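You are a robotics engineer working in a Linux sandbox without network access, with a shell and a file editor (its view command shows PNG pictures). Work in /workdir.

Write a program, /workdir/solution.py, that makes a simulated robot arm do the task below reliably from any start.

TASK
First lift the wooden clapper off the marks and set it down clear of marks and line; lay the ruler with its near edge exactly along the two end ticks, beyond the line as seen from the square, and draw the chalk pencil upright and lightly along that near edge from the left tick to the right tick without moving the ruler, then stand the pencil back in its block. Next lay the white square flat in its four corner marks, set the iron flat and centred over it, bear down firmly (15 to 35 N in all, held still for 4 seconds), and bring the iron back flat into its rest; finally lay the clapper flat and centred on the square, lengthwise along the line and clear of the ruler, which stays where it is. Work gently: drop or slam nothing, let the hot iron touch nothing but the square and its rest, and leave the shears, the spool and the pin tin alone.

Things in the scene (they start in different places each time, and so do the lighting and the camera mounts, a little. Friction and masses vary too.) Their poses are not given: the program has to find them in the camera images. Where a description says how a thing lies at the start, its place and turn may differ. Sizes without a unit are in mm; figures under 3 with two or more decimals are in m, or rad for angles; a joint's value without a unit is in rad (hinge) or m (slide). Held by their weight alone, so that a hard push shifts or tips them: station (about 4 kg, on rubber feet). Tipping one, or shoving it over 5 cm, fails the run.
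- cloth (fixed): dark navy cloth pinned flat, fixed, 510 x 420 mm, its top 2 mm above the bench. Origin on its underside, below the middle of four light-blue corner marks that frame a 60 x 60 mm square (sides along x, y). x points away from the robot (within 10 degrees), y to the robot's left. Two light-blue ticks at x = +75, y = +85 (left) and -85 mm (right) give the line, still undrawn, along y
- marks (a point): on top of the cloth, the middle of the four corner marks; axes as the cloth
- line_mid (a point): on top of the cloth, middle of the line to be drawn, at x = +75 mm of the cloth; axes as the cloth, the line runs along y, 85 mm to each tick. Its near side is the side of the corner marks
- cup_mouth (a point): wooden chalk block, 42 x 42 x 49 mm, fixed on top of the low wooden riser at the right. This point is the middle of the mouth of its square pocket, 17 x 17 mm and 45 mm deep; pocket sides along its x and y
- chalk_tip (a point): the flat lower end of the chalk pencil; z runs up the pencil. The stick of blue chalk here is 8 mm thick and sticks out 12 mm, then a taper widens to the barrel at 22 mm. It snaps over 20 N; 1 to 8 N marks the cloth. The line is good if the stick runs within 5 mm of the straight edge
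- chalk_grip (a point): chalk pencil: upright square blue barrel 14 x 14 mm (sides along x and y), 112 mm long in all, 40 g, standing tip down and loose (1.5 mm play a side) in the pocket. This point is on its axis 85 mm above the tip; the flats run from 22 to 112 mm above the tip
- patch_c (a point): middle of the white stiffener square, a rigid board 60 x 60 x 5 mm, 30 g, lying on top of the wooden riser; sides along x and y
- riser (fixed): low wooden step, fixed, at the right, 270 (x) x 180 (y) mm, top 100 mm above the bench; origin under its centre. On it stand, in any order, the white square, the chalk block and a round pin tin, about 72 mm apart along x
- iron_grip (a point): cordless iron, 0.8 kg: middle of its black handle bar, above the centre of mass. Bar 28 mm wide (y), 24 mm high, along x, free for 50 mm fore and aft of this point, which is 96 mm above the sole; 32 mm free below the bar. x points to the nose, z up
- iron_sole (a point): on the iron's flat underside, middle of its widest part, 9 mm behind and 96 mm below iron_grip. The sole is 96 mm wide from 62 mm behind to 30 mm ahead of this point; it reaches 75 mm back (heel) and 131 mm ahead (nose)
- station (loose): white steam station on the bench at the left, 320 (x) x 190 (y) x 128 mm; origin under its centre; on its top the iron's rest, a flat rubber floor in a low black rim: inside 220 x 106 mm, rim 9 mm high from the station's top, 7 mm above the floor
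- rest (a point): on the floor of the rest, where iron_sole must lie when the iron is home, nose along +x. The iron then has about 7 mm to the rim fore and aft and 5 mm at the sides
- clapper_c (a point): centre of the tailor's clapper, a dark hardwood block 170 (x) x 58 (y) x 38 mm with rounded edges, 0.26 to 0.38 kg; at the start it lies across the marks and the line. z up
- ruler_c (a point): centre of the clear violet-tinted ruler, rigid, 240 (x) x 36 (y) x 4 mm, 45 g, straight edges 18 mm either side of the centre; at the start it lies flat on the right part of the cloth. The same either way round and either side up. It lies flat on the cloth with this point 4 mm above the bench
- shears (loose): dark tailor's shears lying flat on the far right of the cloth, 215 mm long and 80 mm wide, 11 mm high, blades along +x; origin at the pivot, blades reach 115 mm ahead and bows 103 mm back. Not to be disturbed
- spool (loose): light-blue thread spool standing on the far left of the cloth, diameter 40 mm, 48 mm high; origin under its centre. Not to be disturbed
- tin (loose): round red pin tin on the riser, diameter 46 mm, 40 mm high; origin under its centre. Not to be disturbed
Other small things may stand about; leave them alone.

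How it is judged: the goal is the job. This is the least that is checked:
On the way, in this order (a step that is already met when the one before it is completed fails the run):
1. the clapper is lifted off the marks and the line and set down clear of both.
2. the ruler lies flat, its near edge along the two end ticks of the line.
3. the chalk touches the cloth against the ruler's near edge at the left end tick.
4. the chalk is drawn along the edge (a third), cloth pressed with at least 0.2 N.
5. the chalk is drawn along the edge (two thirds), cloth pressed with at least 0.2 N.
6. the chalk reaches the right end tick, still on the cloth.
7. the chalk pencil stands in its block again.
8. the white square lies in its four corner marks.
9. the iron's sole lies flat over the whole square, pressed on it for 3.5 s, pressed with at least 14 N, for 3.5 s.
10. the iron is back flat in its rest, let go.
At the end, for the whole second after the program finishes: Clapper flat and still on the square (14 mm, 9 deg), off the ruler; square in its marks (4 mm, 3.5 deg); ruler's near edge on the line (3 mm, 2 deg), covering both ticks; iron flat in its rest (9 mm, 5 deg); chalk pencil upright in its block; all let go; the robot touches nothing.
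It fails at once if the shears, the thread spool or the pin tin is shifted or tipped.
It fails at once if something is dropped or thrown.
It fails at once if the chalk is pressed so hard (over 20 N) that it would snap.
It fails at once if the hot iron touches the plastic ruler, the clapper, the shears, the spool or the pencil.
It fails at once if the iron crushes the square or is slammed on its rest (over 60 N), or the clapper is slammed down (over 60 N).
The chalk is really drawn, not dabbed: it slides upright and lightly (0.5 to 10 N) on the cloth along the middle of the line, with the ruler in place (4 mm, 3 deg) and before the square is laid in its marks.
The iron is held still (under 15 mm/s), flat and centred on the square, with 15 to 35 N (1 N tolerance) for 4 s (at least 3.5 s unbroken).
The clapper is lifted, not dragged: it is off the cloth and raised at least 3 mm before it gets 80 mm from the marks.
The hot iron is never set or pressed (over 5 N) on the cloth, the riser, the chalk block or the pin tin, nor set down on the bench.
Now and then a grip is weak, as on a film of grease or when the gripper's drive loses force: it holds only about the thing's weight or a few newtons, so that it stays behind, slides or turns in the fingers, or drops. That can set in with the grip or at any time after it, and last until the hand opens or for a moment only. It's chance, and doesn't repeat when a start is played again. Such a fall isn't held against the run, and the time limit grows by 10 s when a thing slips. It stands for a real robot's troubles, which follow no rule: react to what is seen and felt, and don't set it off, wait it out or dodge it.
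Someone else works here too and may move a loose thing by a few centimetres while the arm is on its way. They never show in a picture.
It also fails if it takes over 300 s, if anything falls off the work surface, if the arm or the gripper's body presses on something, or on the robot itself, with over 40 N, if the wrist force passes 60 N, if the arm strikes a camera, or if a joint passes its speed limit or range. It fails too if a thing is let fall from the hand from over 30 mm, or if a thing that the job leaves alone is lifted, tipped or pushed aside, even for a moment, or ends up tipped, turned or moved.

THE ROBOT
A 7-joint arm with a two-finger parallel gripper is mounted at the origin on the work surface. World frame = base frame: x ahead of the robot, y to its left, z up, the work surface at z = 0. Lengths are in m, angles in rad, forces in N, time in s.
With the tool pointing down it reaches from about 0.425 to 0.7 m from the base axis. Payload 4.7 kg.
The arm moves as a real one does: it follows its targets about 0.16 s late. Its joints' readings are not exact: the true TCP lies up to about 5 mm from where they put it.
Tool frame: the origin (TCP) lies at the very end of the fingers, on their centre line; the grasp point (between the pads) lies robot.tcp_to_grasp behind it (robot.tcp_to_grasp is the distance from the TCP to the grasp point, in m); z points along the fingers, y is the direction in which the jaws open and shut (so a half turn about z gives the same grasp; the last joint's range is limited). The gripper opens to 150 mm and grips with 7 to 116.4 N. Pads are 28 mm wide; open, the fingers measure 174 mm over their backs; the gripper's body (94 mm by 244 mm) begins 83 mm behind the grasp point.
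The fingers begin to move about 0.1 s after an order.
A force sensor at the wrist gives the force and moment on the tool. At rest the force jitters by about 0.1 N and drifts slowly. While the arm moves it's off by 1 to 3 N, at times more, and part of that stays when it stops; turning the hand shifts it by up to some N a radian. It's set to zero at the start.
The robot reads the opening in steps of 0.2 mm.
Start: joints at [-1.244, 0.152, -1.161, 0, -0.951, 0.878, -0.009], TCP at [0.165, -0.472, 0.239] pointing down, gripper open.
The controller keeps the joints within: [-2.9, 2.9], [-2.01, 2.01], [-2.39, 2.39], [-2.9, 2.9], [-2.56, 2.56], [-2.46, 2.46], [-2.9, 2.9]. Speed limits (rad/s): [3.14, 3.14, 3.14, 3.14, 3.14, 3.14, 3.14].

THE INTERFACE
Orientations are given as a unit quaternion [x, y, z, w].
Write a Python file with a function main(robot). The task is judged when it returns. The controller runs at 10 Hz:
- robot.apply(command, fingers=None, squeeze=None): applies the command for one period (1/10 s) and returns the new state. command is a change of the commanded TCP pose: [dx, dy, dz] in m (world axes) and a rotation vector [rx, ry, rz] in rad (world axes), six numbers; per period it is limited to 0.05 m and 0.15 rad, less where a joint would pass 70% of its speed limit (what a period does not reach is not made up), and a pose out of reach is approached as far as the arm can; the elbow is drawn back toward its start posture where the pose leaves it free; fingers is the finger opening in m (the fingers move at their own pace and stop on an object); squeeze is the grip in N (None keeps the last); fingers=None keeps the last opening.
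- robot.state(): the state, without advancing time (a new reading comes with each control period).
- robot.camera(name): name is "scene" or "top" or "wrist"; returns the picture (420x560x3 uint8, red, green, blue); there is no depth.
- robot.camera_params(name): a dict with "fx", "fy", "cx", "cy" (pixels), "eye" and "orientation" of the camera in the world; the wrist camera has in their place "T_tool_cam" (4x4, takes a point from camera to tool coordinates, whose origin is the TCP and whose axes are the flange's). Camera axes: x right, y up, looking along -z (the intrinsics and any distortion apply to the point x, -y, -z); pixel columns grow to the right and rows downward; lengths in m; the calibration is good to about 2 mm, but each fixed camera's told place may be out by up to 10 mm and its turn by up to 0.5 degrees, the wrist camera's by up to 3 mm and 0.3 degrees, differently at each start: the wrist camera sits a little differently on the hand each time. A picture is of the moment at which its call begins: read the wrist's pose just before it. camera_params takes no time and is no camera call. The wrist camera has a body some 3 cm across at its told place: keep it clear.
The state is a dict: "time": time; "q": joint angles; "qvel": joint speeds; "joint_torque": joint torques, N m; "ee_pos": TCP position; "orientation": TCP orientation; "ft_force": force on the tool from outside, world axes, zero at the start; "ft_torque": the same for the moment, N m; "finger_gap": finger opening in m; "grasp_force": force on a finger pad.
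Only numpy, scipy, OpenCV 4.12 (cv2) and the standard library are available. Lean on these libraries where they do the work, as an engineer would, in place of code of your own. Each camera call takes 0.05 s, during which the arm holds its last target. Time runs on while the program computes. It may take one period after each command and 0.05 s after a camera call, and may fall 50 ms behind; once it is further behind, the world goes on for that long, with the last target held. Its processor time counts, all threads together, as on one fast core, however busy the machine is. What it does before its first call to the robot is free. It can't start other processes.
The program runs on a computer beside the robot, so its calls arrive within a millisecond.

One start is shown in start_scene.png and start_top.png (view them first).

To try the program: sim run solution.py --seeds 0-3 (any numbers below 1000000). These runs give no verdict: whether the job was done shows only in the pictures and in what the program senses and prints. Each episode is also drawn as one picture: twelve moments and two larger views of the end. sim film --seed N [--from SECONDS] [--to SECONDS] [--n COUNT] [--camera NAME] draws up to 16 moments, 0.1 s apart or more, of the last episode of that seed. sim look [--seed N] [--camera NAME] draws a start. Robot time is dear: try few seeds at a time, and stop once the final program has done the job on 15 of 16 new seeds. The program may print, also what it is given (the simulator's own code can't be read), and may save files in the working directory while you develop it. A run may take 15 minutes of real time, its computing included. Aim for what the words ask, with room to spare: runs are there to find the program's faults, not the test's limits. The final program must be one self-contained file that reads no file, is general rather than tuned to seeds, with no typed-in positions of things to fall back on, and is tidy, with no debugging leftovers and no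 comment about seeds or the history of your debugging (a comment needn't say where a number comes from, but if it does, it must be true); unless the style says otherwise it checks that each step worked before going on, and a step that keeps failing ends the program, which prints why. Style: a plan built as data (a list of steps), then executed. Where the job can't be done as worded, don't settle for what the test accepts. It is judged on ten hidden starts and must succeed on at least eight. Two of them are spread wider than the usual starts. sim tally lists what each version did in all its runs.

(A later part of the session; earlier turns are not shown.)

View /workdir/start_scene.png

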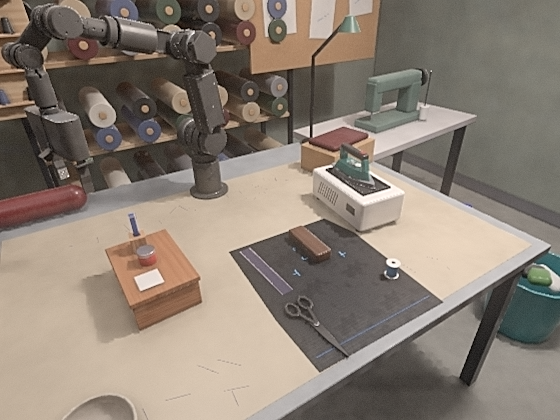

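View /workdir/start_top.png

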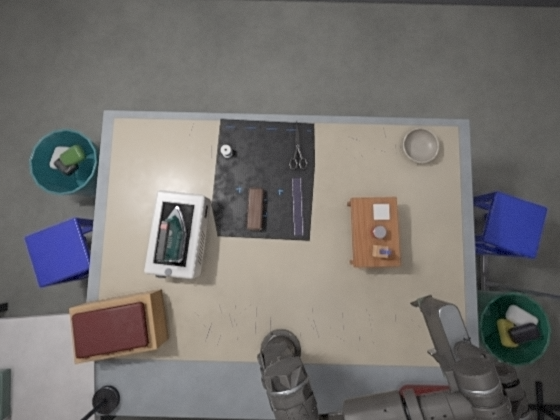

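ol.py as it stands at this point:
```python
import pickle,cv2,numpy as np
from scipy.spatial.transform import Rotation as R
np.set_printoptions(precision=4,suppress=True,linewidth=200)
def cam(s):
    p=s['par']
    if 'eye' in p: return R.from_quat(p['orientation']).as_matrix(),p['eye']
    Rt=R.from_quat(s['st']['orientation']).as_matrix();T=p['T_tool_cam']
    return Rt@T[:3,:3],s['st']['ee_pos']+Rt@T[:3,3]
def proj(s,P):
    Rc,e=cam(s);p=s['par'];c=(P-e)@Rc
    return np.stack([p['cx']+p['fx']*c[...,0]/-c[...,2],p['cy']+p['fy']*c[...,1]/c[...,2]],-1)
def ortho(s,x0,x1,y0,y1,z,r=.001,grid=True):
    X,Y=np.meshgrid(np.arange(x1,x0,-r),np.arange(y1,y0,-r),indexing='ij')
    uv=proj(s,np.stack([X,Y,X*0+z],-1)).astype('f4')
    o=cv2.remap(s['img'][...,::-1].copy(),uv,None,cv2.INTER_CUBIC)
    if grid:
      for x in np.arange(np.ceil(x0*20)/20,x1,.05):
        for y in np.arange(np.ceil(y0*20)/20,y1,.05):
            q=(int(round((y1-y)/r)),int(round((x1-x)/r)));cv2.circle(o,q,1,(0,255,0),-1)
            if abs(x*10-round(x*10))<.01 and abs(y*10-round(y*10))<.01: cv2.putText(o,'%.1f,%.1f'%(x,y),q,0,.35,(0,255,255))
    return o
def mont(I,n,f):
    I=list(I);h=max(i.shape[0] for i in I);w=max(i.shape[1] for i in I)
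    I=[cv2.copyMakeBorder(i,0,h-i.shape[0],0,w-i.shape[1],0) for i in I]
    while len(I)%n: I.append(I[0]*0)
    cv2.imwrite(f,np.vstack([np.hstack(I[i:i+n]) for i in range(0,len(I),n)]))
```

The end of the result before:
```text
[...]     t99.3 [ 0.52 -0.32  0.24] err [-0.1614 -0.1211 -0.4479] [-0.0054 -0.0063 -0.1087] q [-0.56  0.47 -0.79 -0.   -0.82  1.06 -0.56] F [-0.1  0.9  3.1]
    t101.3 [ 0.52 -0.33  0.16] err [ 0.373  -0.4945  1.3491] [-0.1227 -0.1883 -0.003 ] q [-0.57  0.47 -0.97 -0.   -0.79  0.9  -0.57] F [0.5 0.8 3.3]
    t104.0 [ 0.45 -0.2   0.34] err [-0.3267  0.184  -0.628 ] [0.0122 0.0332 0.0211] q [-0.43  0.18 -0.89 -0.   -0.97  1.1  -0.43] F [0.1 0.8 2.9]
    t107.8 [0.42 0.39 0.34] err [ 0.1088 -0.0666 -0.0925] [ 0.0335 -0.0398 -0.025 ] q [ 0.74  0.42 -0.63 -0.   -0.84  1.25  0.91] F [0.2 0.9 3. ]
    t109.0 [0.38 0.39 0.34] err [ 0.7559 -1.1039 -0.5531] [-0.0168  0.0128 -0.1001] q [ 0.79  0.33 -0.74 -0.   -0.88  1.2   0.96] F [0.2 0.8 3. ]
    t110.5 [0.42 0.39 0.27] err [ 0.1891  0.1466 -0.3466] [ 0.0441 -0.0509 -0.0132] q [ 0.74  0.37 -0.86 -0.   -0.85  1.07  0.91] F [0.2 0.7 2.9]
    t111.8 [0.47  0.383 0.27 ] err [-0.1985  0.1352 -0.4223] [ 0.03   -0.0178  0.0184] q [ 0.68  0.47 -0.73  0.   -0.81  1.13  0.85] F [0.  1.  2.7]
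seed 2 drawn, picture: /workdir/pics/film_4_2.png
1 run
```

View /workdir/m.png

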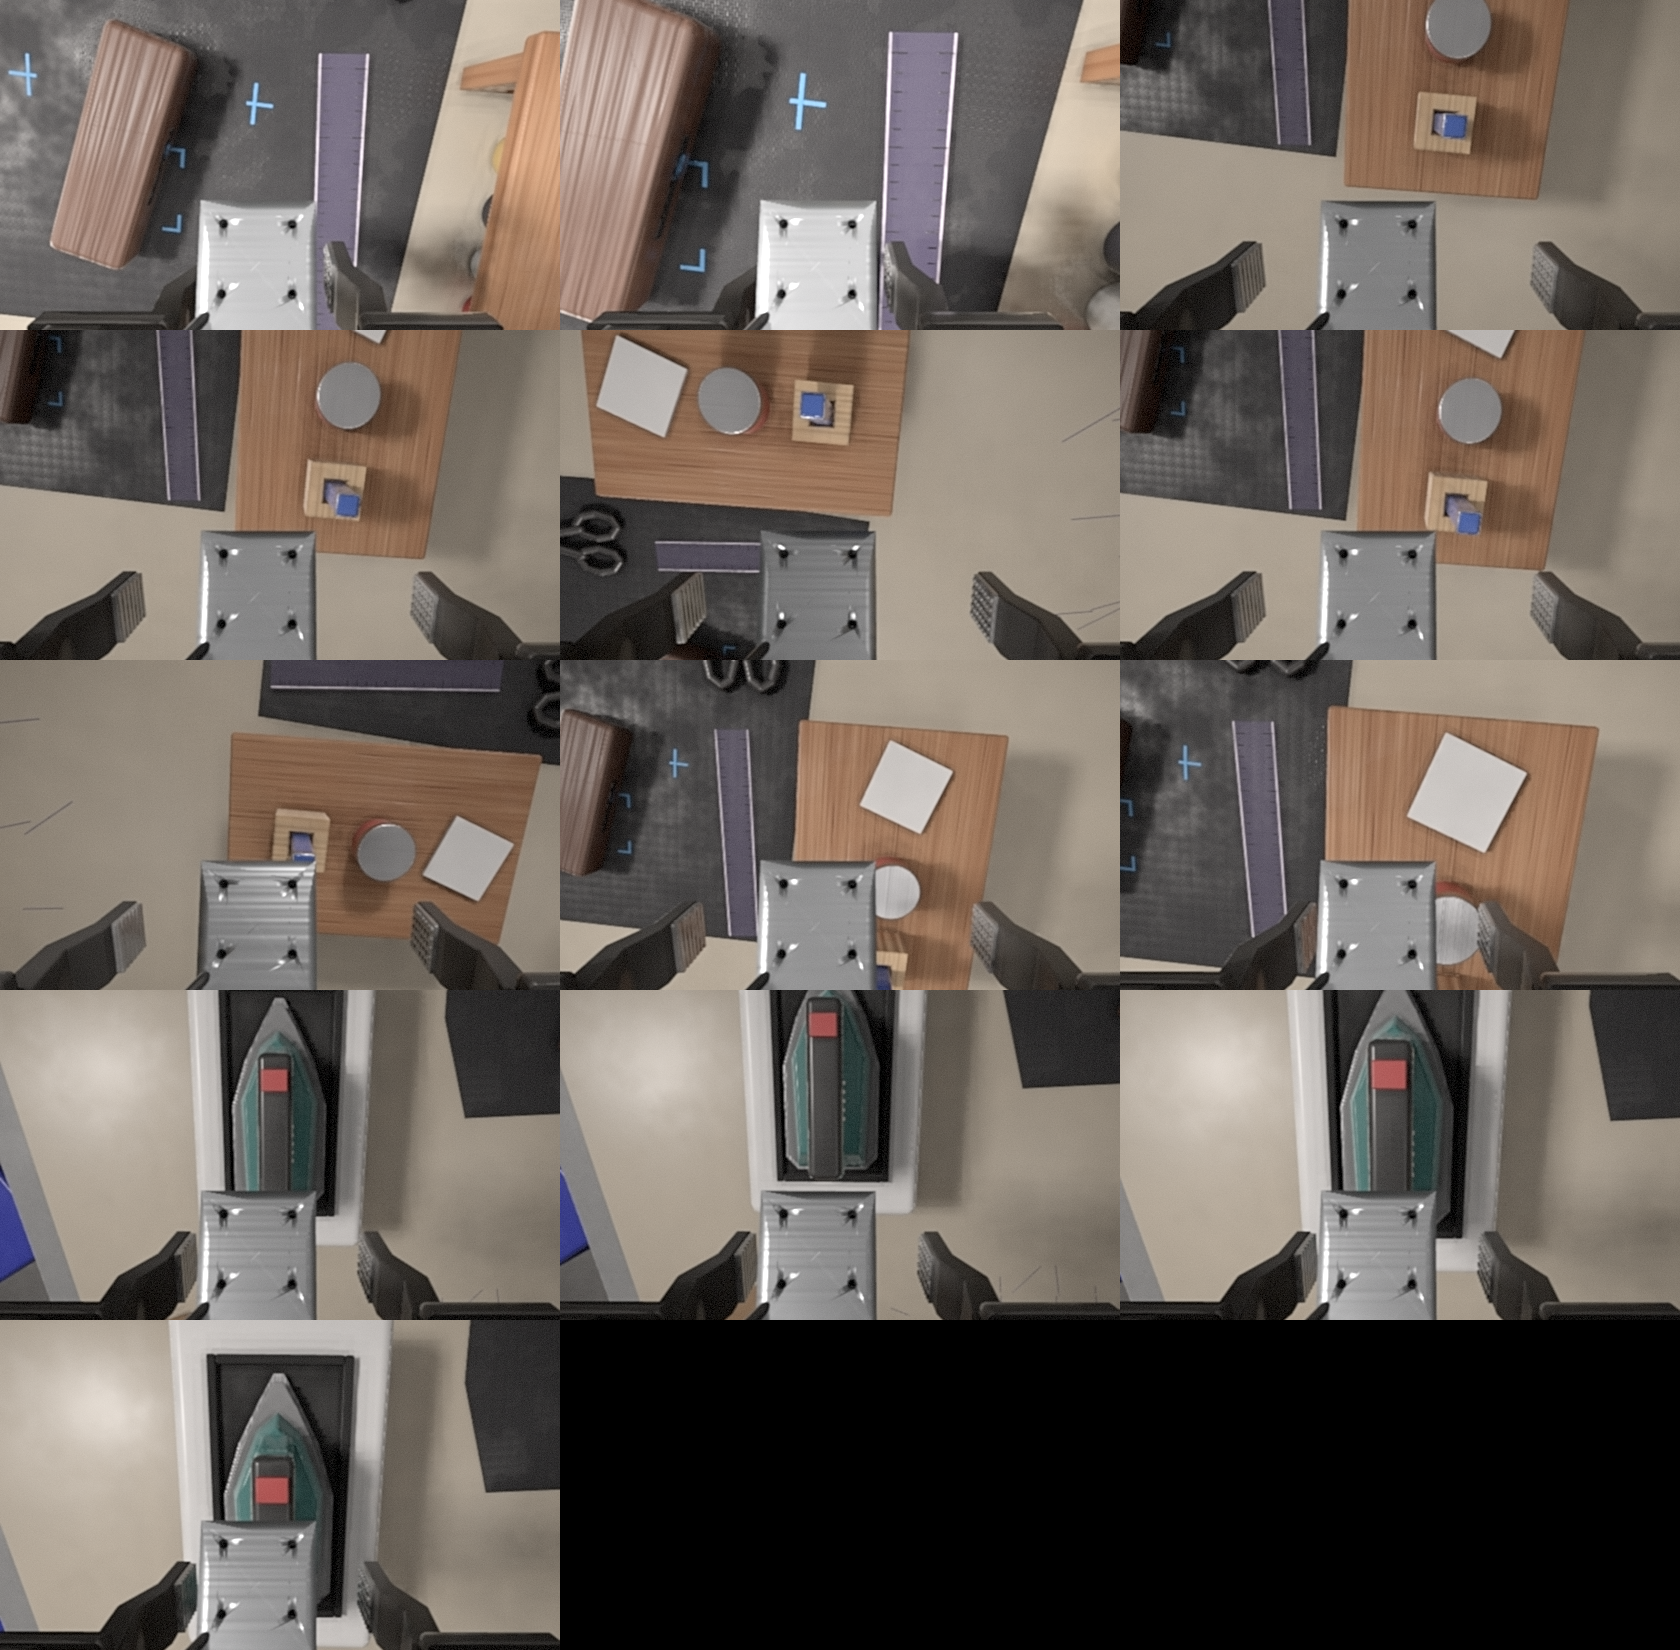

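```bash
cd /workdir; cat > cal.py <<'E'
from ol import *
from scipy.optimize import least_squares
S,L=pickle.load(open('d/ex3.pkl','rb'))
W=[s for s in S if s['name']=='wrist'][:18]
print(W[0]['par'])
ticks=np.array([[.6285,.085,.002],[.607,-.0855,.002]])
obs=[]
for k,s in enumerate(W):
    im=s['img'].astype('f4'); b=im[...,2]-im[...,0]
    for j,t in enumerate(ticks):
        uv=proj(s,t)
        if not(25<uv[0]<535 and 25<uv[1]<(170 if 160<uv[0]<340 else 215)): continue
        r=int(.021*385/(cam(s)[1][2]))
        u,v=int(uv[0]),int(uv[1]); v0=max(v-r,0)
        w=np.clip(b[v0:v+r,u-r:u+r]-25,0,None)
        if w.sum()<500: continue
        yy,xx=np.mgrid[v0:v+r,u-r:u+r]
        obs.append((k,j,np.array([(w*xx).sum(),(w*yy).sum()])/w.sum()))
def res(x,use):
    p=np.zeros(16);p[use]=x;o=[]
    for k,j,uv in obs:
        s=W[k];Rt=R.from_rotvec([p[10],p[11],0]).as_matrix()@R.from_quat(s['st']['orientation']).as_matrix();T=s['par']['T_tool_cam']
        Rc=Rt@R.from_rotvec(p[3:6]).as_matrix()@T[:3,:3];e=s['st']['ee_pos']+Rt@(T[:3,3]+p[:3])
        a=-.125+p[8];P=np.array([.618+p[6],p[7],.002+p[9]])+(1-2*j)*.085*np.array([-np.sin(a),np.cos(a),0])
        c=(P-e)@Rc;n=np.array([c[0],-c[1]])/-c[2];n=n*(1+p[12]*(n@n))*(1+p[13])
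        o+=list(n*s['par']['fx']+[s['par']['cx']+p[14],s['par']['cy']+p[15]]-uv)
    return np.array(o)
for use in ([6,7,8,9],[0,1,3,4,5,6,7,8,9],[0,1,3,4,5,6,7,8,9,10,11],[0,1,3,4,5,6,7,8,9,12],[0,1,3,4,5,6,7,8,9,10,11,12,13]):
    r=least_squares(res,np.zeros(len(use)),args=(use,),loss='soft_l1',f_scale=.5,x_scale=.001)
    print(dict(zip(use,(r.x*1e3).round(1).tolist())),np.std(r.fun),np.median(abs(r.fun)))
for o,e in zip(obs,r.fun.reshape(-1,2)): print(o,e)
mont([ortho(s,.38,.68,-.22,.12,.002,.001) for s in W[:8]]+[ortho(W[17],.49,.66,-.2,-.02,.002,.0005,False)],5,'m.png')
E
python3 cal.py
```

View /workdir/m.png

```text
{'fx': 384.68461392030133, 'fy': 384.68461392030133, 'cx': 290.2655795171572, 'cy': 210.5236636983259, 'T_tool_cam': array([[-0.0001, -0.9669, -0.2553, -0.0829],
       [-1.    ,  0.0004, -0.001 , -0.0087],
       [ 0.0011,  0.2553, -0.9669, -0.2027],
       [ 0.    ,  0.    ,  0.    ,  1.    ]])}
{6: 0.0, 7: 0.0, 8: 0.0, 9: 0.0} nan nan
{0: 0.0, 1: 0.0, 3: 0.0, 4: 0.0, 5: 0.0, 6: 0.0, 7: 0.0, 8: 0.0, 9: 0.0} nan nan
{0: 0.0, 1: 0.0, 3: 0.0, 4: 0.0, 5: 0.0, 6: 0.0, 7: 0.0, 8: 0.0, 9: 0.0, 10: 0.0, 11: 0.0} nan nan
{0: 0.0, 1: 0.0, 3: 0.0, 4: 0.0, 5: 0.0, 6: 0.0, 7: 0.0, 8: 0.0, 9: 0.0, 12: 0.0} nan nan
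{0: 0.0, 1: 0.0, 3: 0.0, 4: 0.0, 5: 0.0, 6: 0.0, 7: 0.0, 8: 0.0, 9: 0.0, 10: 0.0, 11: 0.0, 12: 0.0, 13: 0.0} nan nan
numpy/_core/_methods.py:222: RuntimeWarning: Degrees of freedom <= 0 for slice
  ret = _var(a, axis=axis, dtype=dtype, out=out, ddof=ddof,
numpy/_core/_methods.py:180: RuntimeWarning: invalid value encountered in divide
  arrmean = um.true_divide(arrmean, div, out=arrmean,
numpy/_core/_methods.py:214: RuntimeWarning: invalid value encountered in scalar divide
  ret = ret.dtype.type(ret / rcount)
numpy/_core/fromnumeric.py:3860: RuntimeWarning: Mean of empty slice.
  return _methods._mean(a, axis=axis, dtype=dtype,
numpy/_core/_methods.py:144: RuntimeWarning: invalid value encountered in scalar divide
  ret = ret.dtype.type(ret / rcount)
```

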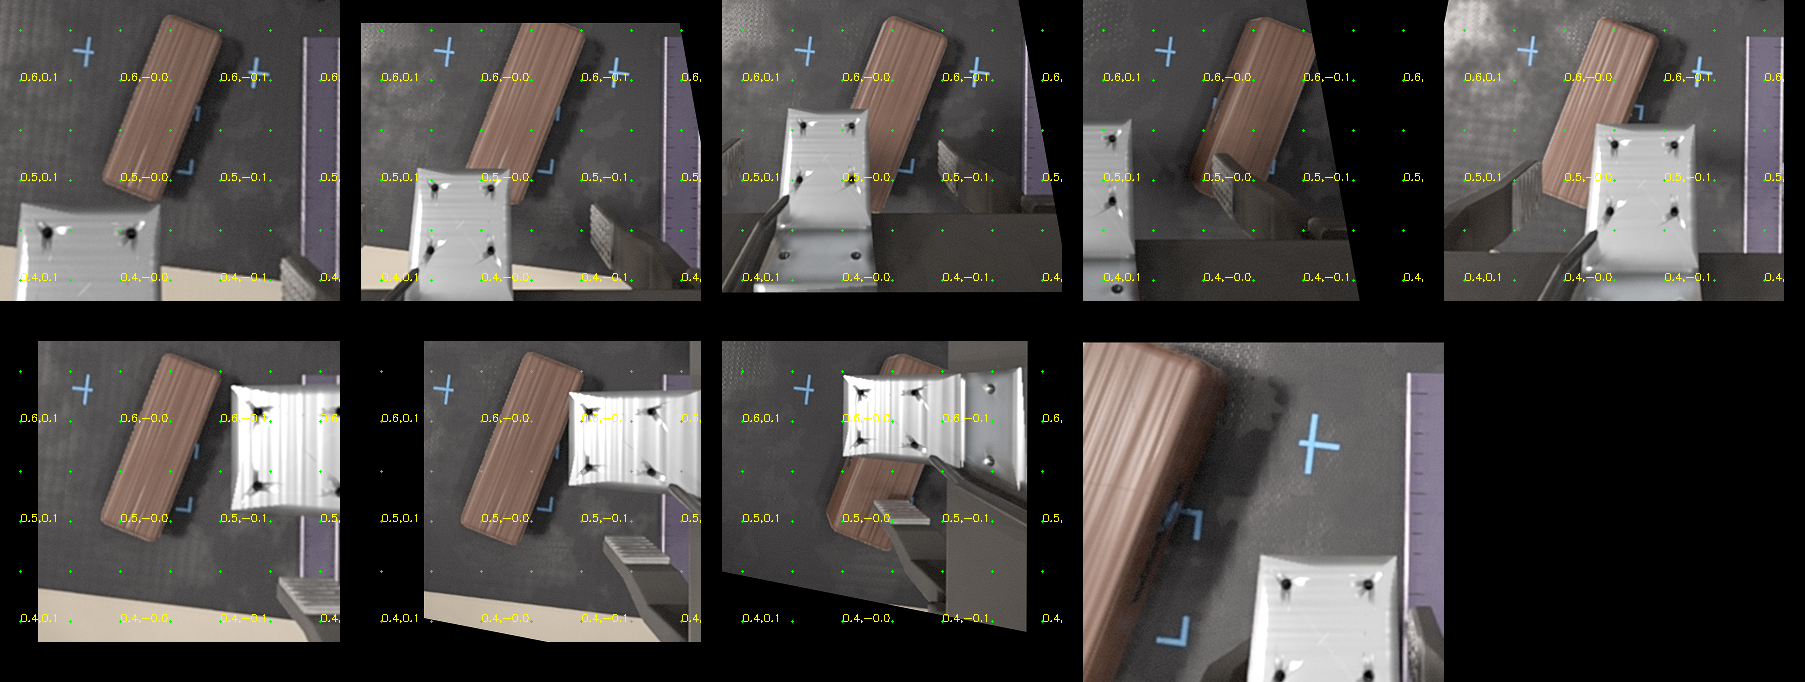

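```bash
cd /workdir; python3 -c "
from ol import *
S,L=pickle.load(open('d/ex3.pkl','rb'))
s=S[1];uv=proj(s,np.array([.6285,.085,.002]));print(uv,cam(s)[1]);u,v=uv.astype(int);print(s['img'][v-1:v+2,u-4:u+5].transpose(2,0,1))
s=S[17];print(s['img'][100,320:410].T)
"; sed -n 8,18p cal.py
```

```text
[161.7094  43.8324] [ 0.5827 -0.0086  0.3024]
[[[107 109 106 102 106 113 116 122 112]
  [101 105 104 106 105 106 115 116 108]
  [103 105 107 104 109 105 105 105 109]]

 [[105 106 103  99 103 110 113 119 109]
  [ 99 102 101 103 102 103 112 113 105]
  [100 102 104 101 107 103 103 102 106]]

 [[104 106 102  99 102 109 112 118 108]
  [ 98 102 100 102 101 102 111 112 104]
  [ 99 102 104 100 106 102 102 101 105]]]
[[ 94  99  92  90  86 113 188 255 255 255 189 127 121 126 121 124 127 128 133 136 132 135 139 138 137 139 135 137 141 134 135 140 139 136 135 137 139 137 138 137 135 137 138 137 138 135 138 134 132
  140 134 135 133 136 135 131 133 136 130 131 132 129 131 135 131 128 132 124 153 216 255 255 223 142  82  83  80  84  88  93  92  98 101 101 102 103 104 105 104 109]
 [ 91  96  89  87  81 106 179 247 255 244 178 116 111 116 111 114 118 118 124 126 122 125 130 128 127 130 126 127 131 125 125 130 130 127 126 128 130 128 129 128 126 128 128 128 129 126 128 125 123
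  130 124 126 123 127 126 122 124 127 120 122 123 119 121 125 121 118 122 114 142 205 248 251 213 135  76  78  77  81  85  91  89  95  98  98  99 100 101 102 101 106]
 [ 92  97  91  89  85 112 188 255 255 255 194 135 132 138 134 137 141 141 146 148 144 147 151 150 149 152 147 149 152 146 147 152 151 148 147 149 151 149 150 149 147 149 150 149 150 147 150 146 144
  152 146 147 145 148 147 144 145 148 142 144 144 141 143 147 143 140 142 133 159 219 255 255 220 140  80  80  77  81  85  91  89  94  98  97  99 100 101 102 100 106]]
for k,s in enumerate(W):
    im=s['img'].astype('f4'); b=im[...,2]-im[...,0]
    for j,t in enumerate(ticks):
        uv=proj(s,t)
        if not(25<uv[0]<535 and 25<uv[1]<(170 if 160<uv[0]<340 else 215)): continue
        r=int(.021*385/(cam(s)[1][2]))
        u,v=int(uv[0]),int(uv[1]); v0=max(v-r,0)
        w=np.clip(b[v0:v+r,u-r:u+r]-25,0,None)
        if w.sum()<500: continue
        yy,xx=np.mgrid[v0:v+r,u-r:u+r]
        obs.append((k,j,np.array([(w*xx).sum(),(w*yy).sum()])/w.sum()))
```

```bash
cd /workdir; sed -i 's/\[.6285,.085,.002\],\[.607,-.0855,.002\]/[.6285,.036,.002],[.607,-.134,.002]/; s/\[.618+p\[6\],p\[7\]/[.618+p[6],-.049+p[7]/' cal.py; python3 cal.py
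```

```text
{'fx': 384.68461392030133, 'fy': 384.68461392030133, 'cx': 290.2655795171572, 'cy': 210.5236636983259, 'T_tool_cam': array([[-0.0001, -0.9669, -0.2553, -0.0829],
       [-1.    ,  0.0004, -0.001 , -0.0087],
       [ 0.0011,  0.2553, -0.9669, -0.2027],
       [ 0.    ,  0.    ,  0.    ,  1.    ]])}
{6: 1.1, 7: -0.4, 8: -1.2, 9: 1.5} 1.3840445515252606 0.9343917738075191
{0: 0.0, 1: 1.1, 3: -2.1, 4: -2.6, 5: -2.6, 6: 1.7, 7: 0.9, 8: 2.4, 9: 1.0} 0.856085138145399 0.33993419166350236
{0: -0.3, 1: 2.7, 3: 2.6, 4: -1.8, 5: -2.9, 6: 1.8, 7: 2.1, 8: 2.8, 9: 1.0, 10: 8.5, 11: -0.4} 0.8689912939559807 0.3134000731951616
{0: 0.0, 1: 1.2, 3: -1.9, 4: -2.0, 5: -2.1, 6: 1.6, 7: 0.9, 8: 2.3, 9: 2.3, 12: -16.5} 0.8658797754697262 0.3575106203537146
{0: 0.2, 1: 3.1, 3: 3.8, 4: -8.4, 5: -2.6, 6: 1.6, 7: 1.9, 8: 2.7, 9: -4.7, 10: 6.5, 11: 0.5, 12: -12.3, 13: 23.8} 0.778137710915525 0.3346260039507456
(0, 0, array([250.6406,  65.6369])) [-0.0264 -0.4839]
(0, 1, array([403.8185,  85.9344])) [ 0.057  -0.5063]
(1, 0, array([230.7663,  43.2919])) [ 0.4641 -0.7159]
(1, 1, array([462.0113,  74.3194])) [-0.4634 -0.6445]
(2, 0, array([223.8202, 114.6088])) [0.768  0.0875]
(2, 1, array([478.5027, 147.4586])) [-0.0649  0.1527]
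(3, 0, array([364.9001, 113.6218])) [2.0063 0.0879]
(4, 0, array([112.7891, 111.7096])) [-0.8297  0.4752]
(4, 1, array([322.6305, 138.6458])) [-1.101  0.148]
(5, 0, array([315.0888,  52.8264])) [-0.3326  0.768 ]
(6, 0, array([322.7329,  33.0409])) [0.0536 0.2183]
(7, 0, array([295.7226, 145.4905])) [0.1678 0.2218]
(8, 0, array([392.4655,  33.3276])) [0.5186 0.233 ]
(9, 0, array([349.481 , 125.7745])) [-0.3085 -0.3608]
(10, 0, array([245.0968, 112.4772])) [0.1701 0.2657]
(10, 1, array([420.8587, 135.1832])) [0.3366 0.1728]
(12, 0, array([242.29, 159.56])) [ 0.7531 -0.5259]
(14, 1, array([179.8031,  75.9247])) [ 0.6986 -0.2124]
(15, 1, array([308.8587,  35.7593])) [-0.2908  1.1541]
(16, 1, array([255.7988, 103.7009])) [-2.0945 -0.2687]
(17, 1, array([242.9367, 101.381 ])) [-2.8282 -0.1343]
```

```bash
cd /workdir; cat > fk.py <<'E'
from ol import *
from scipy.optimize import least_squares
L=pickle.load(open('d/ex3.pkl','rb'))[1]+pickle.load(open('d/ex2.pkl','rb'))[1]
Q=np.array([s['q'] for _,s in L]);P=np.array([s['ee_pos'] for _,s in L]);O=R.from_quat([s['orientation'] for _,s in L])
# product of exponentials, axes from angular increments
def rot(ax,a): return R.from_rotvec(np.outer(a,ax))
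best=None
def fk(q,x,ax):
    Rr=R.identity(len(q));p=np.zeros((len(q),3));d=x.reshape(-1,3)
    for i in range(7):
        Rr=Rr*rot(ax[i],q[:,i]);p=p+Rr.apply(d[i])
    return p,Rr
for a4 in ([0,0,1],[0,0,-1],[1,0,0],[-1,0,0]):
    ax=np.array([[0,0,1],[0,1,0],[0,-1,0],a4,[0,-1,0],[0,1,0],[0,0,1]],float)
    _,Rr=fk(Q,np.zeros(21),ax);D=(Rr.inv()*O);print(a4,D.mean().as_rotvec(),(D*D.mean().inv()).magnitude().max())
    r=least_squares(lambda x:np.r_[(fk(Q[::5],x,ax)[0]-P[::5]).ravel(),x*1e-4],np.zeros(21));print(r.x.reshape(-1,3).T,abs(r.fun).max())
print(Q.min(0),Q.max(0))
E
python3 fk.py
```

```text
[0, 0, 1] [ 0. -0. -0.] 7.875034323100918e-16
[[-0.     -0.     -0.      0.      0.     -0.     -0.    ]
 [ 0.0034  0.0034  0.0034 -0.0018 -0.0018 -0.0018 -0.    ]
 [ 0.241   0.3416  0.1862  0.1862  0.1148  0.181   0.181 ]] 3.415999940841397e-05
[0, 0, -1] [ 0.0008 -0.0027 -0.0003] 0.03923044025773586
[[-0.0046 -0.0001  0.7539 -0.7538  0.     -0.0048  0.    ]
 [ 0.0001 -0.      0.0004  0.0019  0.0022  0.      0.    ]
 [ 0.2391  0.3415  0.1854  0.187   0.1147  0.1798  0.1803]] 0.0012117368078355395
[1, 0, 0] [ 0.0002 -0.0005 -0.0003] 0.02874434210066277
[[ 0.0012  0.     -0.     -0.0001  0.0002  0.0011  0.    ]
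 [ 0.002   0.002   0.002  -0.0005 -0.0005 -0.0005  0.    ]
 [ 0.2358  0.3414  0.6592 -0.2867  0.1148  0.1783  0.1783]] 0.0013449989289811282
[-1, 0, 0] [ 0.0006 -0.0022 -0.    ] 0.02757499462964074
[[-0.0011 -0.      0.      0.      0.0001 -0.0011  0.    ]
 [ 0.0018  0.0018  0.0018 -0.0003 -0.0003 -0.0003  0.    ]
 [ 0.2405  0.3416 -0.0943  0.4667  0.1148  0.1808  0.1808]] 0.0007482843865569133
[-1.2449 -0.3029 -1.8241 -0.0195 -1.0372  0.4891 -2.6827] [ 0.9125  1.062  -0.001   0.0206  0.0061  2.0396  2.593 ]
```

```bash
cd /workdir; cat > cal2.py <<'E'
exec(open('cal.py').read().split('def res')[0])
AX=np.array([[0,0,1],[0,1,0],[0,-1,0],[0,0,1],[0,-1,0],[0,1,0],[0,0,1]],float)
D=np.array([[0,0,.241],[0,.0102,.3416],[0,0,.1862],[0,-.0054,.1862],[0,0,.1148],[0,0,.181],[0,0,.181]])
def fk(q):
    Rr=np.eye(3);p=np.zeros(3)
    for i in range(7): Rr=Rr@R.from_rotvec(AX[i]*q[i]).as_matrix();p=p+Rr@D[i]
    return p,Rr
Q=np.array([s['q'] for _,s in L]);T=np.array([s['time'] for _,s in L]);TQ=np.array([s['joint_torque'] for _,s in L])
def play(b):
    H=[];y=Q[0].copy()
    for q in Q: y=np.clip(y,q-b,q+b);H.append((y-q)/b)
    return np.array(H)
H=play(.002);idx=[np.searchsorted(T,s['st']['time']-1e-6) for s in W]
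for k,i in enumerate(idx): print(k,H[i].round(1),TQ[i].round(1))
def res(x,use):
    p=np.zeros(34);p[use]=x;o=[]
    for k,j,uv in obs:
        s=W[k];pos,Rt=fk(s['st']['q']+p[20:27]*H[idx[k]]+p[27:34]);T=s['par']['T_tool_cam']
        Rc=Rt@R.from_rotvec(p[3:6]).as_matrix()@T[:3,:3];e=pos+Rt@(T[:3,3]+p[:3])
        a=-.125+p[8];P=np.array([.618+p[6],-.049+p[7],.002+p[9]])+(1-2*j)*.085*np.array([-np.sin(a),np.cos(a),0])
        c=(P-e)@Rc;n=np.array([c[0],-c[1]])/-c[2];n=n*(1+p[12]*(n@n))*(1+p[13])
        o+=list(n*s['par']['fx']+[s['par']['cx']+p[14],s['par']['cy']+p[15]]-uv)
    return np.array(o)
B=[0,1,3,4,5,6,7,8,9]
for use in (B,B+[20],B+[20,12],B+[20,12,13],B+[20,21,22,23,24,25,26],B+[20,12,30,32],B+[20,21,22,23,24,25,26,12,30,32]):
    r=least_squares(lambda x:np.r_[res(x,use),x*10],np.zeros(len(use)),x_scale=.001)
    print(dict(zip(use,(r.x*1e3).round(1).tolist())),np.std(res(r.x,use)))
E
python3 cal2.py
```

```text
{'fx': 384.68461392030133, 'fy': 384.68461392030133, 'cx': 290.2655795171572, 'cy': 210.5236636983259, 'T_tool_cam': array([[-0.0001, -0.9669, -0.2553, -0.0829],
       [-1.    ,  0.0004, -0.001 , -0.0087],
       [ 0.0011,  0.2553, -0.9669, -0.2027],
       [ 0.    ,  0.    ,  0.    ,  1.    ]])}
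0 [-1.  -1.  -1.   0.2 -1.   0.8 -1. ] [  4.6 -18.1  34.6   2.3   5.2  -0.6   0.2]
1 [-1.  -1.   1.  -0.3 -1.   1.  -1. ] [  2.8 -19.   15.    1.2   4.5  -1.1   0.2]
2 [-1.  -1.  -1.  -0.3 -1.  -1.  -1. ] [  3.9 -23.8  34.7   0.6   4.4   1.1   0.2]
3 [-0.5 -0.1 -1.  -0.7  1.  -1.  -1. ] [ -0.3 -24.   35.1  -1.6   0.1   0.9   0.2]
4 [ 0.8 -1.  -1.   0.2 -0.1 -1.   1. ] [ -2.5 -23.9  35.2   0.7   4.8   0.7  -0.2]
5 [-1.  -1.  -1.  -0.4 -1.  -1.   1. ] [  3.9 -28.3  34.9   1.6   5.4   1.1  -0.1]
6 [-1.  -1.   1.  -0.4 -1.   1.   0.7] [  3.3 -28.2  15.4   0.8   4.3  -1.2   0.2]
7 [ 0.5 -1.   0.9 -0.4 -1.   1.  -1. ] [  3.8 -29.6  17.9  -0.1   4.4  -1.2   0.2]
8 [ 1.   1.   1.  -0.4  1.   1.   1. ] [ -2.4 -50.4  15.2  -0.3   0.2  -1.2  -0.2]
9 [-1.  -1.  -1.  -0.4 -1.  -1.   1. ] [  3.9 -32.4  35.5  -0.9   5.4   1.1  -0.2]
10 [-1.   1.   1.  -0.4  1.   1.  -1. ] [  3.9 -48.5  15.3  -1.7   0.5  -1.2   0. ]
11 [-1.  -1.  -1.  -0.4 -1.  -1.  -1. ] [  3.9 -27.1  35.2  -2.3   5.3   1.1   0.2]
12 [-0.  -1.   1.  -0.4 -1.   1.  -1. ] [ -4.  -28.   15.4  -3.2   4.3  -1.2   0.2]
13 [ 0.7 -1.   1.  -1.  -1.   1.   1. ] [ -4.9 -28.   15.1   1.6   4.4  -1.2  -0.2]
14 [ 1. -1. -1. -1. -1. -1. -1.] [ -0.2 -33.2  35.5   2.    5.4   1.1   0.2]
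15 [ 1.  1.  1. -1.  1.  1.  1.] [ -4.1 -48.7  15.3   2.3   0.4  -1.2   0.1]
16 [ 1.  -1.  -1.  -0.5 -1.  -1.   1. ] [ -2.6 -22.8  35.    1.    3.9   0.8  -0.2]
17 [ 1.  -1.   1.  -0.5 -1.   1.   1. ] [ -2.6 -23.9  14.5   1.2   4.2  -1.2  -0.2]
{0: -0.1, 1: 2.3, 3: 1.1, 4: -2.0, 5: -3.8, 6: 1.7, 7: 1.0, 8: 4.2, 9: 0.9} 0.8237943236386674
{0: 0.5, 1: 1.5, 3: -1.2, 4: -4.3, 5: -3.6, 6: 1.8, 7: 1.0, 8: 4.1, 9: 1.2, 20: 0.9} 0.7108684467696813
{0: 0.5, 1: 1.4, 3: -1.5, 4: -4.6, 5: -3.7, 6: 1.8, 7: 1.0, 8: 4.1, 9: 0.7, 20: 0.9, 12: 7.3} 0.709098263423324
{0: 0.9, 1: 1.5, 3: -1.1, 4: -12.8, 5: -3.5, 6: 1.7, 7: 1.0, 8: 3.7, 9: -7.8, 20: 0.9, 12: 9.5, 13: 30.2} 0.6489581535820005
{0: 0.2, 1: 1.8, 3: -0.3, 4: -3.3, 5: -3.7, 6: 1.8, 7: 0.9, 8: 4.1, 9: 1.4, 20: 0.9, 21: 0.1, 22: -0.0, 23: 0.4, 24: -0.0, 25: -0.4, 26: -0.1} 0.6989398841920941
{0: 1.6, 1: 3.9, 3: 5.3, 4: -7.4, 5: -9.6, 6: -0.7, 7: 4.8, 8: 9.0, 9: 1.4, 20: 0.8, 12: 0.3, 30: 5.9, 32: 5.7} 0.5505964054449687
{0: 0.3, 1: 5.3, 3: 9.5, 4: -2.9, 5: -11.3, 6: -0.5, 7: 5.7, 8: 10.5, 9: 2.4, 20: 0.7, 21: 0.9, 22: -0.7, 23: 0.7, 24: 0.4, 25: -1.3, 26: -0.3, 12: -5.7, 30: 7.8, 32: 5.5} 0.5062205931313769
```

```bash
cd /workdir; python3 - <<'E'
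s=open('cal.py').read()
s=s.replace("obs.append((k,j,np.array([(w*xx).sum(),(w*yy).sum()])/w.sum()))","""c=np.array([(w*xx).sum(),(w*yy).sum()])/w.sum()
        Rc,e=cam(s);pa=s['par'];d=Rc@[(c[0]-pa['cx'])/pa['fx'],-(c[1]-pa['cy'])/pa['fy'],-1];P=e+d*(.002-e[2])/d[2]
        ex=np.array([np.cos(-.125),np.sin(-.125),0]);ey=np.cross([0,0,1],ex)
        for it in range(4):
          for a,n,st in ((ex,ey,np.r_[-12:-3,4:13]),(ey,ex,np.r_[-8:-3,4:9])):
            t=np.arange(-4,4.01,.25)*1e-3
            G=P+st[:,None,None]*1e-3*a+t[None,:,None]*n
            pr=cv2.remap(im[...,2].copy(),proj(s,G).astype('f4'),None,cv2.INTER_CUBIC)
            pr=np.clip(pr-(pr.max(1)*.3+.7*np.median(pr,1))[:,None],0,None)
            P=P+n*np.median((pr*t).sum(1)/pr.sum(1))
        obs.append((k,j,proj(s,P)))""")
open('cal.py','w').write(s)
E
python3 cal.py | tail -26;  python3 cal2.py | tail -7
```

```text
{6: 1.0, 7: -0.9, 8: -0.7, 9: -2.4} 1.2308538964660156 0.709467188036875
{0: -0.8, 1: 0.2, 3: -4.0, 4: -1.6, 5: -3.5, 6: 2.1, 7: 0.4, 8: 4.1, 9: -2.6} 0.30257515471433166 0.14182953761218187
{0: -1.6, 1: 0.4, 3: -3.5, 4: 0.8, 5: -3.5, 6: 2.5, 7: 0.7, 8: 4.2, 9: -2.5, 10: 1.6, 11: -2.8} 0.287772650772877 0.12975559229384714
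{0: -0.8, 1: 0.2, 3: -4.0, 4: -1.4, 5: -3.4, 6: 2.1, 7: 0.4, 8: 4.1, 9: -2.3, 12: -3.9} 0.30002370143512774 0.15173454085270777
{0: -1.7, 1: 0.4, 3: -3.6, 4: 1.5, 5: -3.4, 6: 2.5, 7: 0.7, 8: 4.2, 9: -1.6, 10: 1.6, 11: -2.7, 12: -2.3, 13: -2.3} 0.2862513524195903 0.1208127549028859
(0, 0, array([251.9283,  65.8342])) [-0.1485  0.0119]
(0, 1, array([402.636 ,  85.8016])) [ 0.0704 -0.1352]
(1, 0, array([232.8959,  43.7835])) [-0.6693 -0.3024]
(1, 1, array([460.1264,  74.0494])) [-0.0315 -0.1261]
(2, 0, array([226.245 , 115.1784])) [-0.6687 -0.1571]
(2, 1, array([476.3866, 147.1867])) [0.0855 0.1156]
(3, 0, array([366.8397, 114.0887])) [-0.7937 -0.0238]
(4, 0, array([114.4603, 112.107 ])) [0.3059 0.0309]
(4, 1, array([320.8746, 138.416 ])) [0.4417 0.039 ]
(5, 0, array([314.8455,  54.4683])) [-0.0032  0.1885]
(6, 0, array([322.5257,  35.4841])) [-0.0818  0.1748]
(7, 0, array([295.5976, 147.9762])) [-0.2083  0.0034]
(8, 0, array([392.0278,  35.7817])) [0.1463 0.0819]
(9, 0, array([347.96  , 126.5634])) [-0.058  -0.1558]
(10, 0, array([246.5971, 112.8821])) [-0.201   0.0051]
(10, 1, array([419.5207, 135.0228])) [ 0.064  -0.0154]
(12, 0, array([242.5994, 157.6131])) [-0.013   0.6574]
(14, 1, array([181.1952,  77.084 ])) [ 0.139  -0.2355]
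(15, 1, array([308.0205,  37.3678])) [0.05   0.1153]
(16, 1, array([253.8578, 103.5268])) [ 0.6354 -0.0289]
(17, 1, array([240.1315, 101.4384])) [ 0.5301 -0.0392]
{0: -0.8, 1: 0.1, 3: -4.3, 4: -1.7, 5: -3.7, 6: 2.2, 7: 0.6, 8: 4.2, 9: -2.5} 0.2968718714110883
{0: -1.0, 1: 0.3, 3: -3.6, 4: -1.0, 5: -3.8, 6: 2.2, 7: 0.6, 8: 4.2, 9: -2.7, 20: -0.3} 0.2686321980266131
{0: -1.0, 1: 0.4, 3: -3.3, 4: -0.5, 5: -3.6, 6: 2.1, 7: 0.6, 8: 4.2, 9: -2.0, 20: -0.3, 12: -9.4} 0.2610285606967028
{0: -1.0, 1: 0.4, 3: -3.3, 4: -0.1, 5: -3.6, 6: 2.1, 7: 0.6, 8: 4.2, 9: -1.6, 20: -0.3, 12: -9.5, 13: -1.3} 0.2607233743154095
{0: -1.0, 1: 0.0, 3: -4.8, 4: -1.2, 5: -3.7, 6: 2.3, 7: 0.9, 8: 4.8, 9: -3.0, 20: -0.1, 21: -0.1, 22: -0.1, 23: -0.9, 24: -0.0, 25: -0.1, 26: 1.4} 0.22674360163886348
{0: -2.4, 1: 1.0, 3: -2.0, 4: 2.8, 5: -5.3, 6: 4.5, 7: 1.6, 8: 6.1, 9: -2.7, 20: -0.1, 12: -1.6, 30: 1.8, 32: -4.5} 0.0969147706788912
{0: -2.4, 1: 1.0, 3: -1.9, 4: 2.9, 5: -5.5, 6: 4.6, 7: 1.7, 8: 6.3, 9: -2.7, 20: -0.2, 21: 0.1, 22: 0.0, 23: -0.2, 24: 0.0, 25: -0.0, 26: -0.1, 12: -1.6, 30: 1.9, 32: -4.6} 0.08695572726254627
```

```bash
cd /workdir; cat > geo.py <<'E'
exec(open('cal2.py').read().split('B=[0')[0].replace('print(','(lambda *a:0)('))
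use=[0,1,3,4,5,6,7,8,9,30,32]
r=least_squares(lambda x:np.r_[res(x,use),x*10],np.zeros(len(use)),x_scale=.001);p=np.zeros(34);p[use]=r.x
import ol
def cam2(s):
    if 'eye' in s['par']: return R.from_quat(s['par']['orientation']).as_matrix(),s['par']['eye']
    pos,Rt=fk(s['st']['q']+p[27:34]);T=s['par']['T_tool_cam']
    return Rt@R.from_rotvec(p[3:6]).as_matrix()@T[:3,:3],pos+Rt@(T[:3,3]+p[:3])-[0,0,p[9]]
ol.cam=cam2
def patch(s,c,a,x0,x1,y0,y1,z,r,g=.01):
    X,Y=np.meshgrid(np.arange(x1,x0,-r),np.arange(y1,y0,-r),indexing='ij')
    P=np.stack([c[0]+X*np.cos(a)-Y*np.sin(a),c[1]+X*np.sin(a)+Y*np.cos(a),X*0+z],-1)
    o=cv2.remap(s['img'][...,::-1].copy(),proj(s,P).astype('f4'),None,cv2.INTER_CUBIC)
    for x in np.arange(np.ceil(x0/g)*g,x1,g):
        cv2.putText(o,'%d'%round(x*1e3),(0,int((x1-x)/r)+4),0,.33,(0,255,255))
        for y in np.arange(np.ceil(y0/g)*g,y1,g): o[min(int(round((x1-x)/r)),len(o)-1),min(int(round((y1-y)/r)),o.shape[1]-1)]=(0,255,0)
    for y in np.arange(np.ceil(y0/g/2)*g*2,y1,2*g): cv2.putText(o,'%d'%round(y*1e3),(int((y1-y)/r)-8,10),0,.33,(0,255,255))
    return o
a=-.125+p[8];c=np.array([.618+p[6],-.049+p[7]])-.075*np.array([np.cos(a),np.sin(a)]);print(c,a)
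WW=[s for s in S if s['name']=='wrist'];S2=pickle.load(open('d/ex2.pkl','rb'))[0];W2=[s for s in S2 if s['name']=='wrist']
def bp(s,uv,z):
    Rc,e=cam2(s);pa=s['par'];d=Rc@[(uv[0]-pa['cx'])/pa['fx'],-(uv[1]-pa['cy'])/pa['fy'],-1];return e,d/np.linalg.norm(d)
A=np.zeros((3,3));b=np.zeros(3)
for s in WW[25:]+W2[10:11]+W2[12:13]:
    im=s['img'].astype('f4');m=((im[...,0]>1.8*im[...,1])&(im[...,0]>110)).astype('u1');n,l,st,ce=cv2.connectedComponentsWithStats(m);k=1+np.argmax(st[1:,4])
    e,d=bp(s,ce[k],0);M=np.eye(3)-np.outer(d,d);A+=M;b+=M@e;print(st[k],im[l==k].mean(0))
B=np.linalg.solve(A,b);print('button',B)
sa=-.172
I=[patch(WW[17],c,a,-.05,.1,-.11,.0,.002,.00025),patch(W2[12],B,sa,-.22,.14,-.11,.11,.137,.0006),patch(WW[27],B,sa,-.12,.1,-.07,.07,.238,.0004),patch(WW[28],B,sa,-.05,.14,-.1,.1,.137,.0004),patch(S2[0],c,a,-.2,.45,-.3,.3,.002,.0011,.05),patch(W2[5],c,a,-.16,.14,-.25,.25,.002,.0009,.02)]
mont(I,3,'m.png')
E
python3 geo.py
```

View /workdir/m.png

```text
{'fx': 384.68461392030133, 'fy': 384.68461392030133, 'cx': 290.2655795171572, 'cy': 210.5236636983259, 'T_tool_cam': array([[-0.0001, -0.9669, -0.2553, -0.0829],
       [-1.    ,  0.0004, -0.001 , -0.0087],
       [ 0.0011,  0.2553, -0.9669, -0.2027],
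       [ 0.    ,  0.    ,  0.    ,  1.    ]])}
[ 0.5482 -0.0384] -0.11867862835459815
[264  81  23  20 383] [166.3525  86.6266  85.0601]
[252  25  24  21 429] [160.7809  83.7296  82.1911]
[255  71  31  27 706] [174.313   91.6303  89.8711]
[258 157  30  26 712] [169.927   85.7921  84.0421]
[352  87  24  21 382] [143.3848  69.2723  67.9267]
[292 164  21  24 389] [145.838   69.5784  68.1877]
button [0.519  0.381  0.2391]
```

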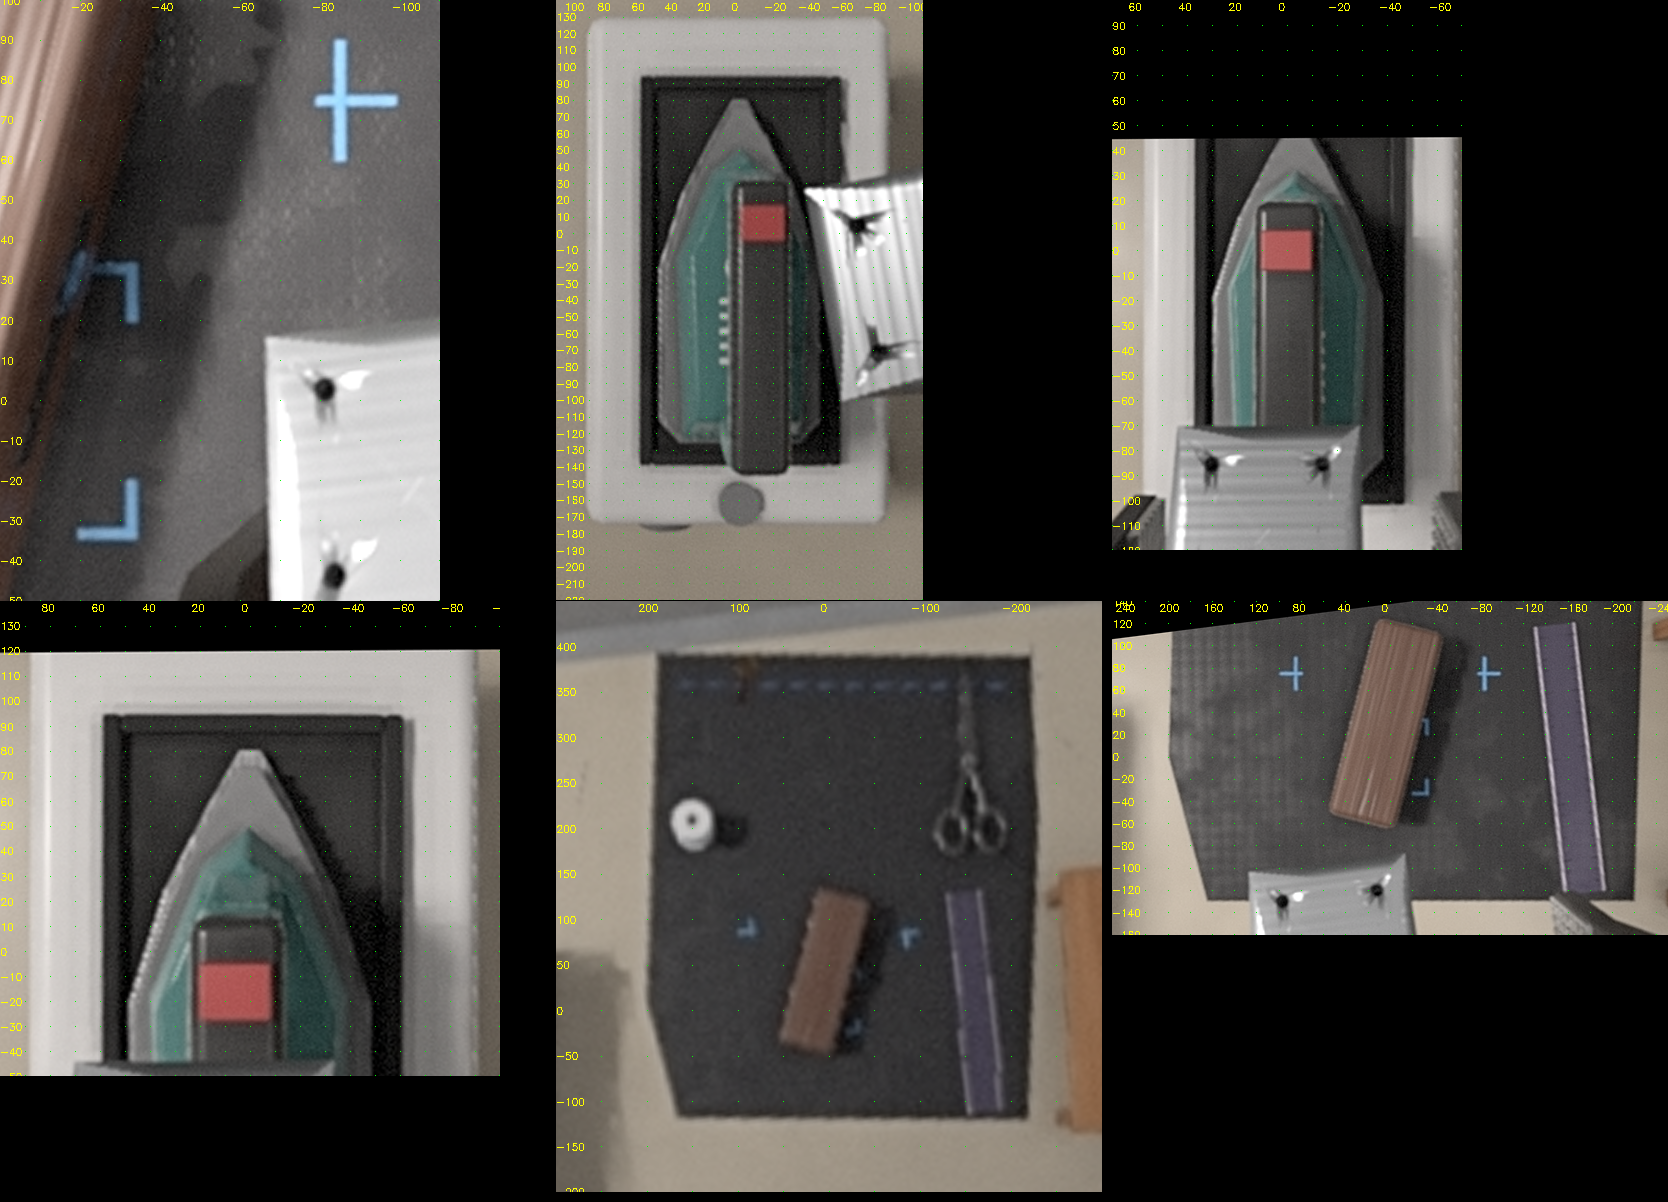

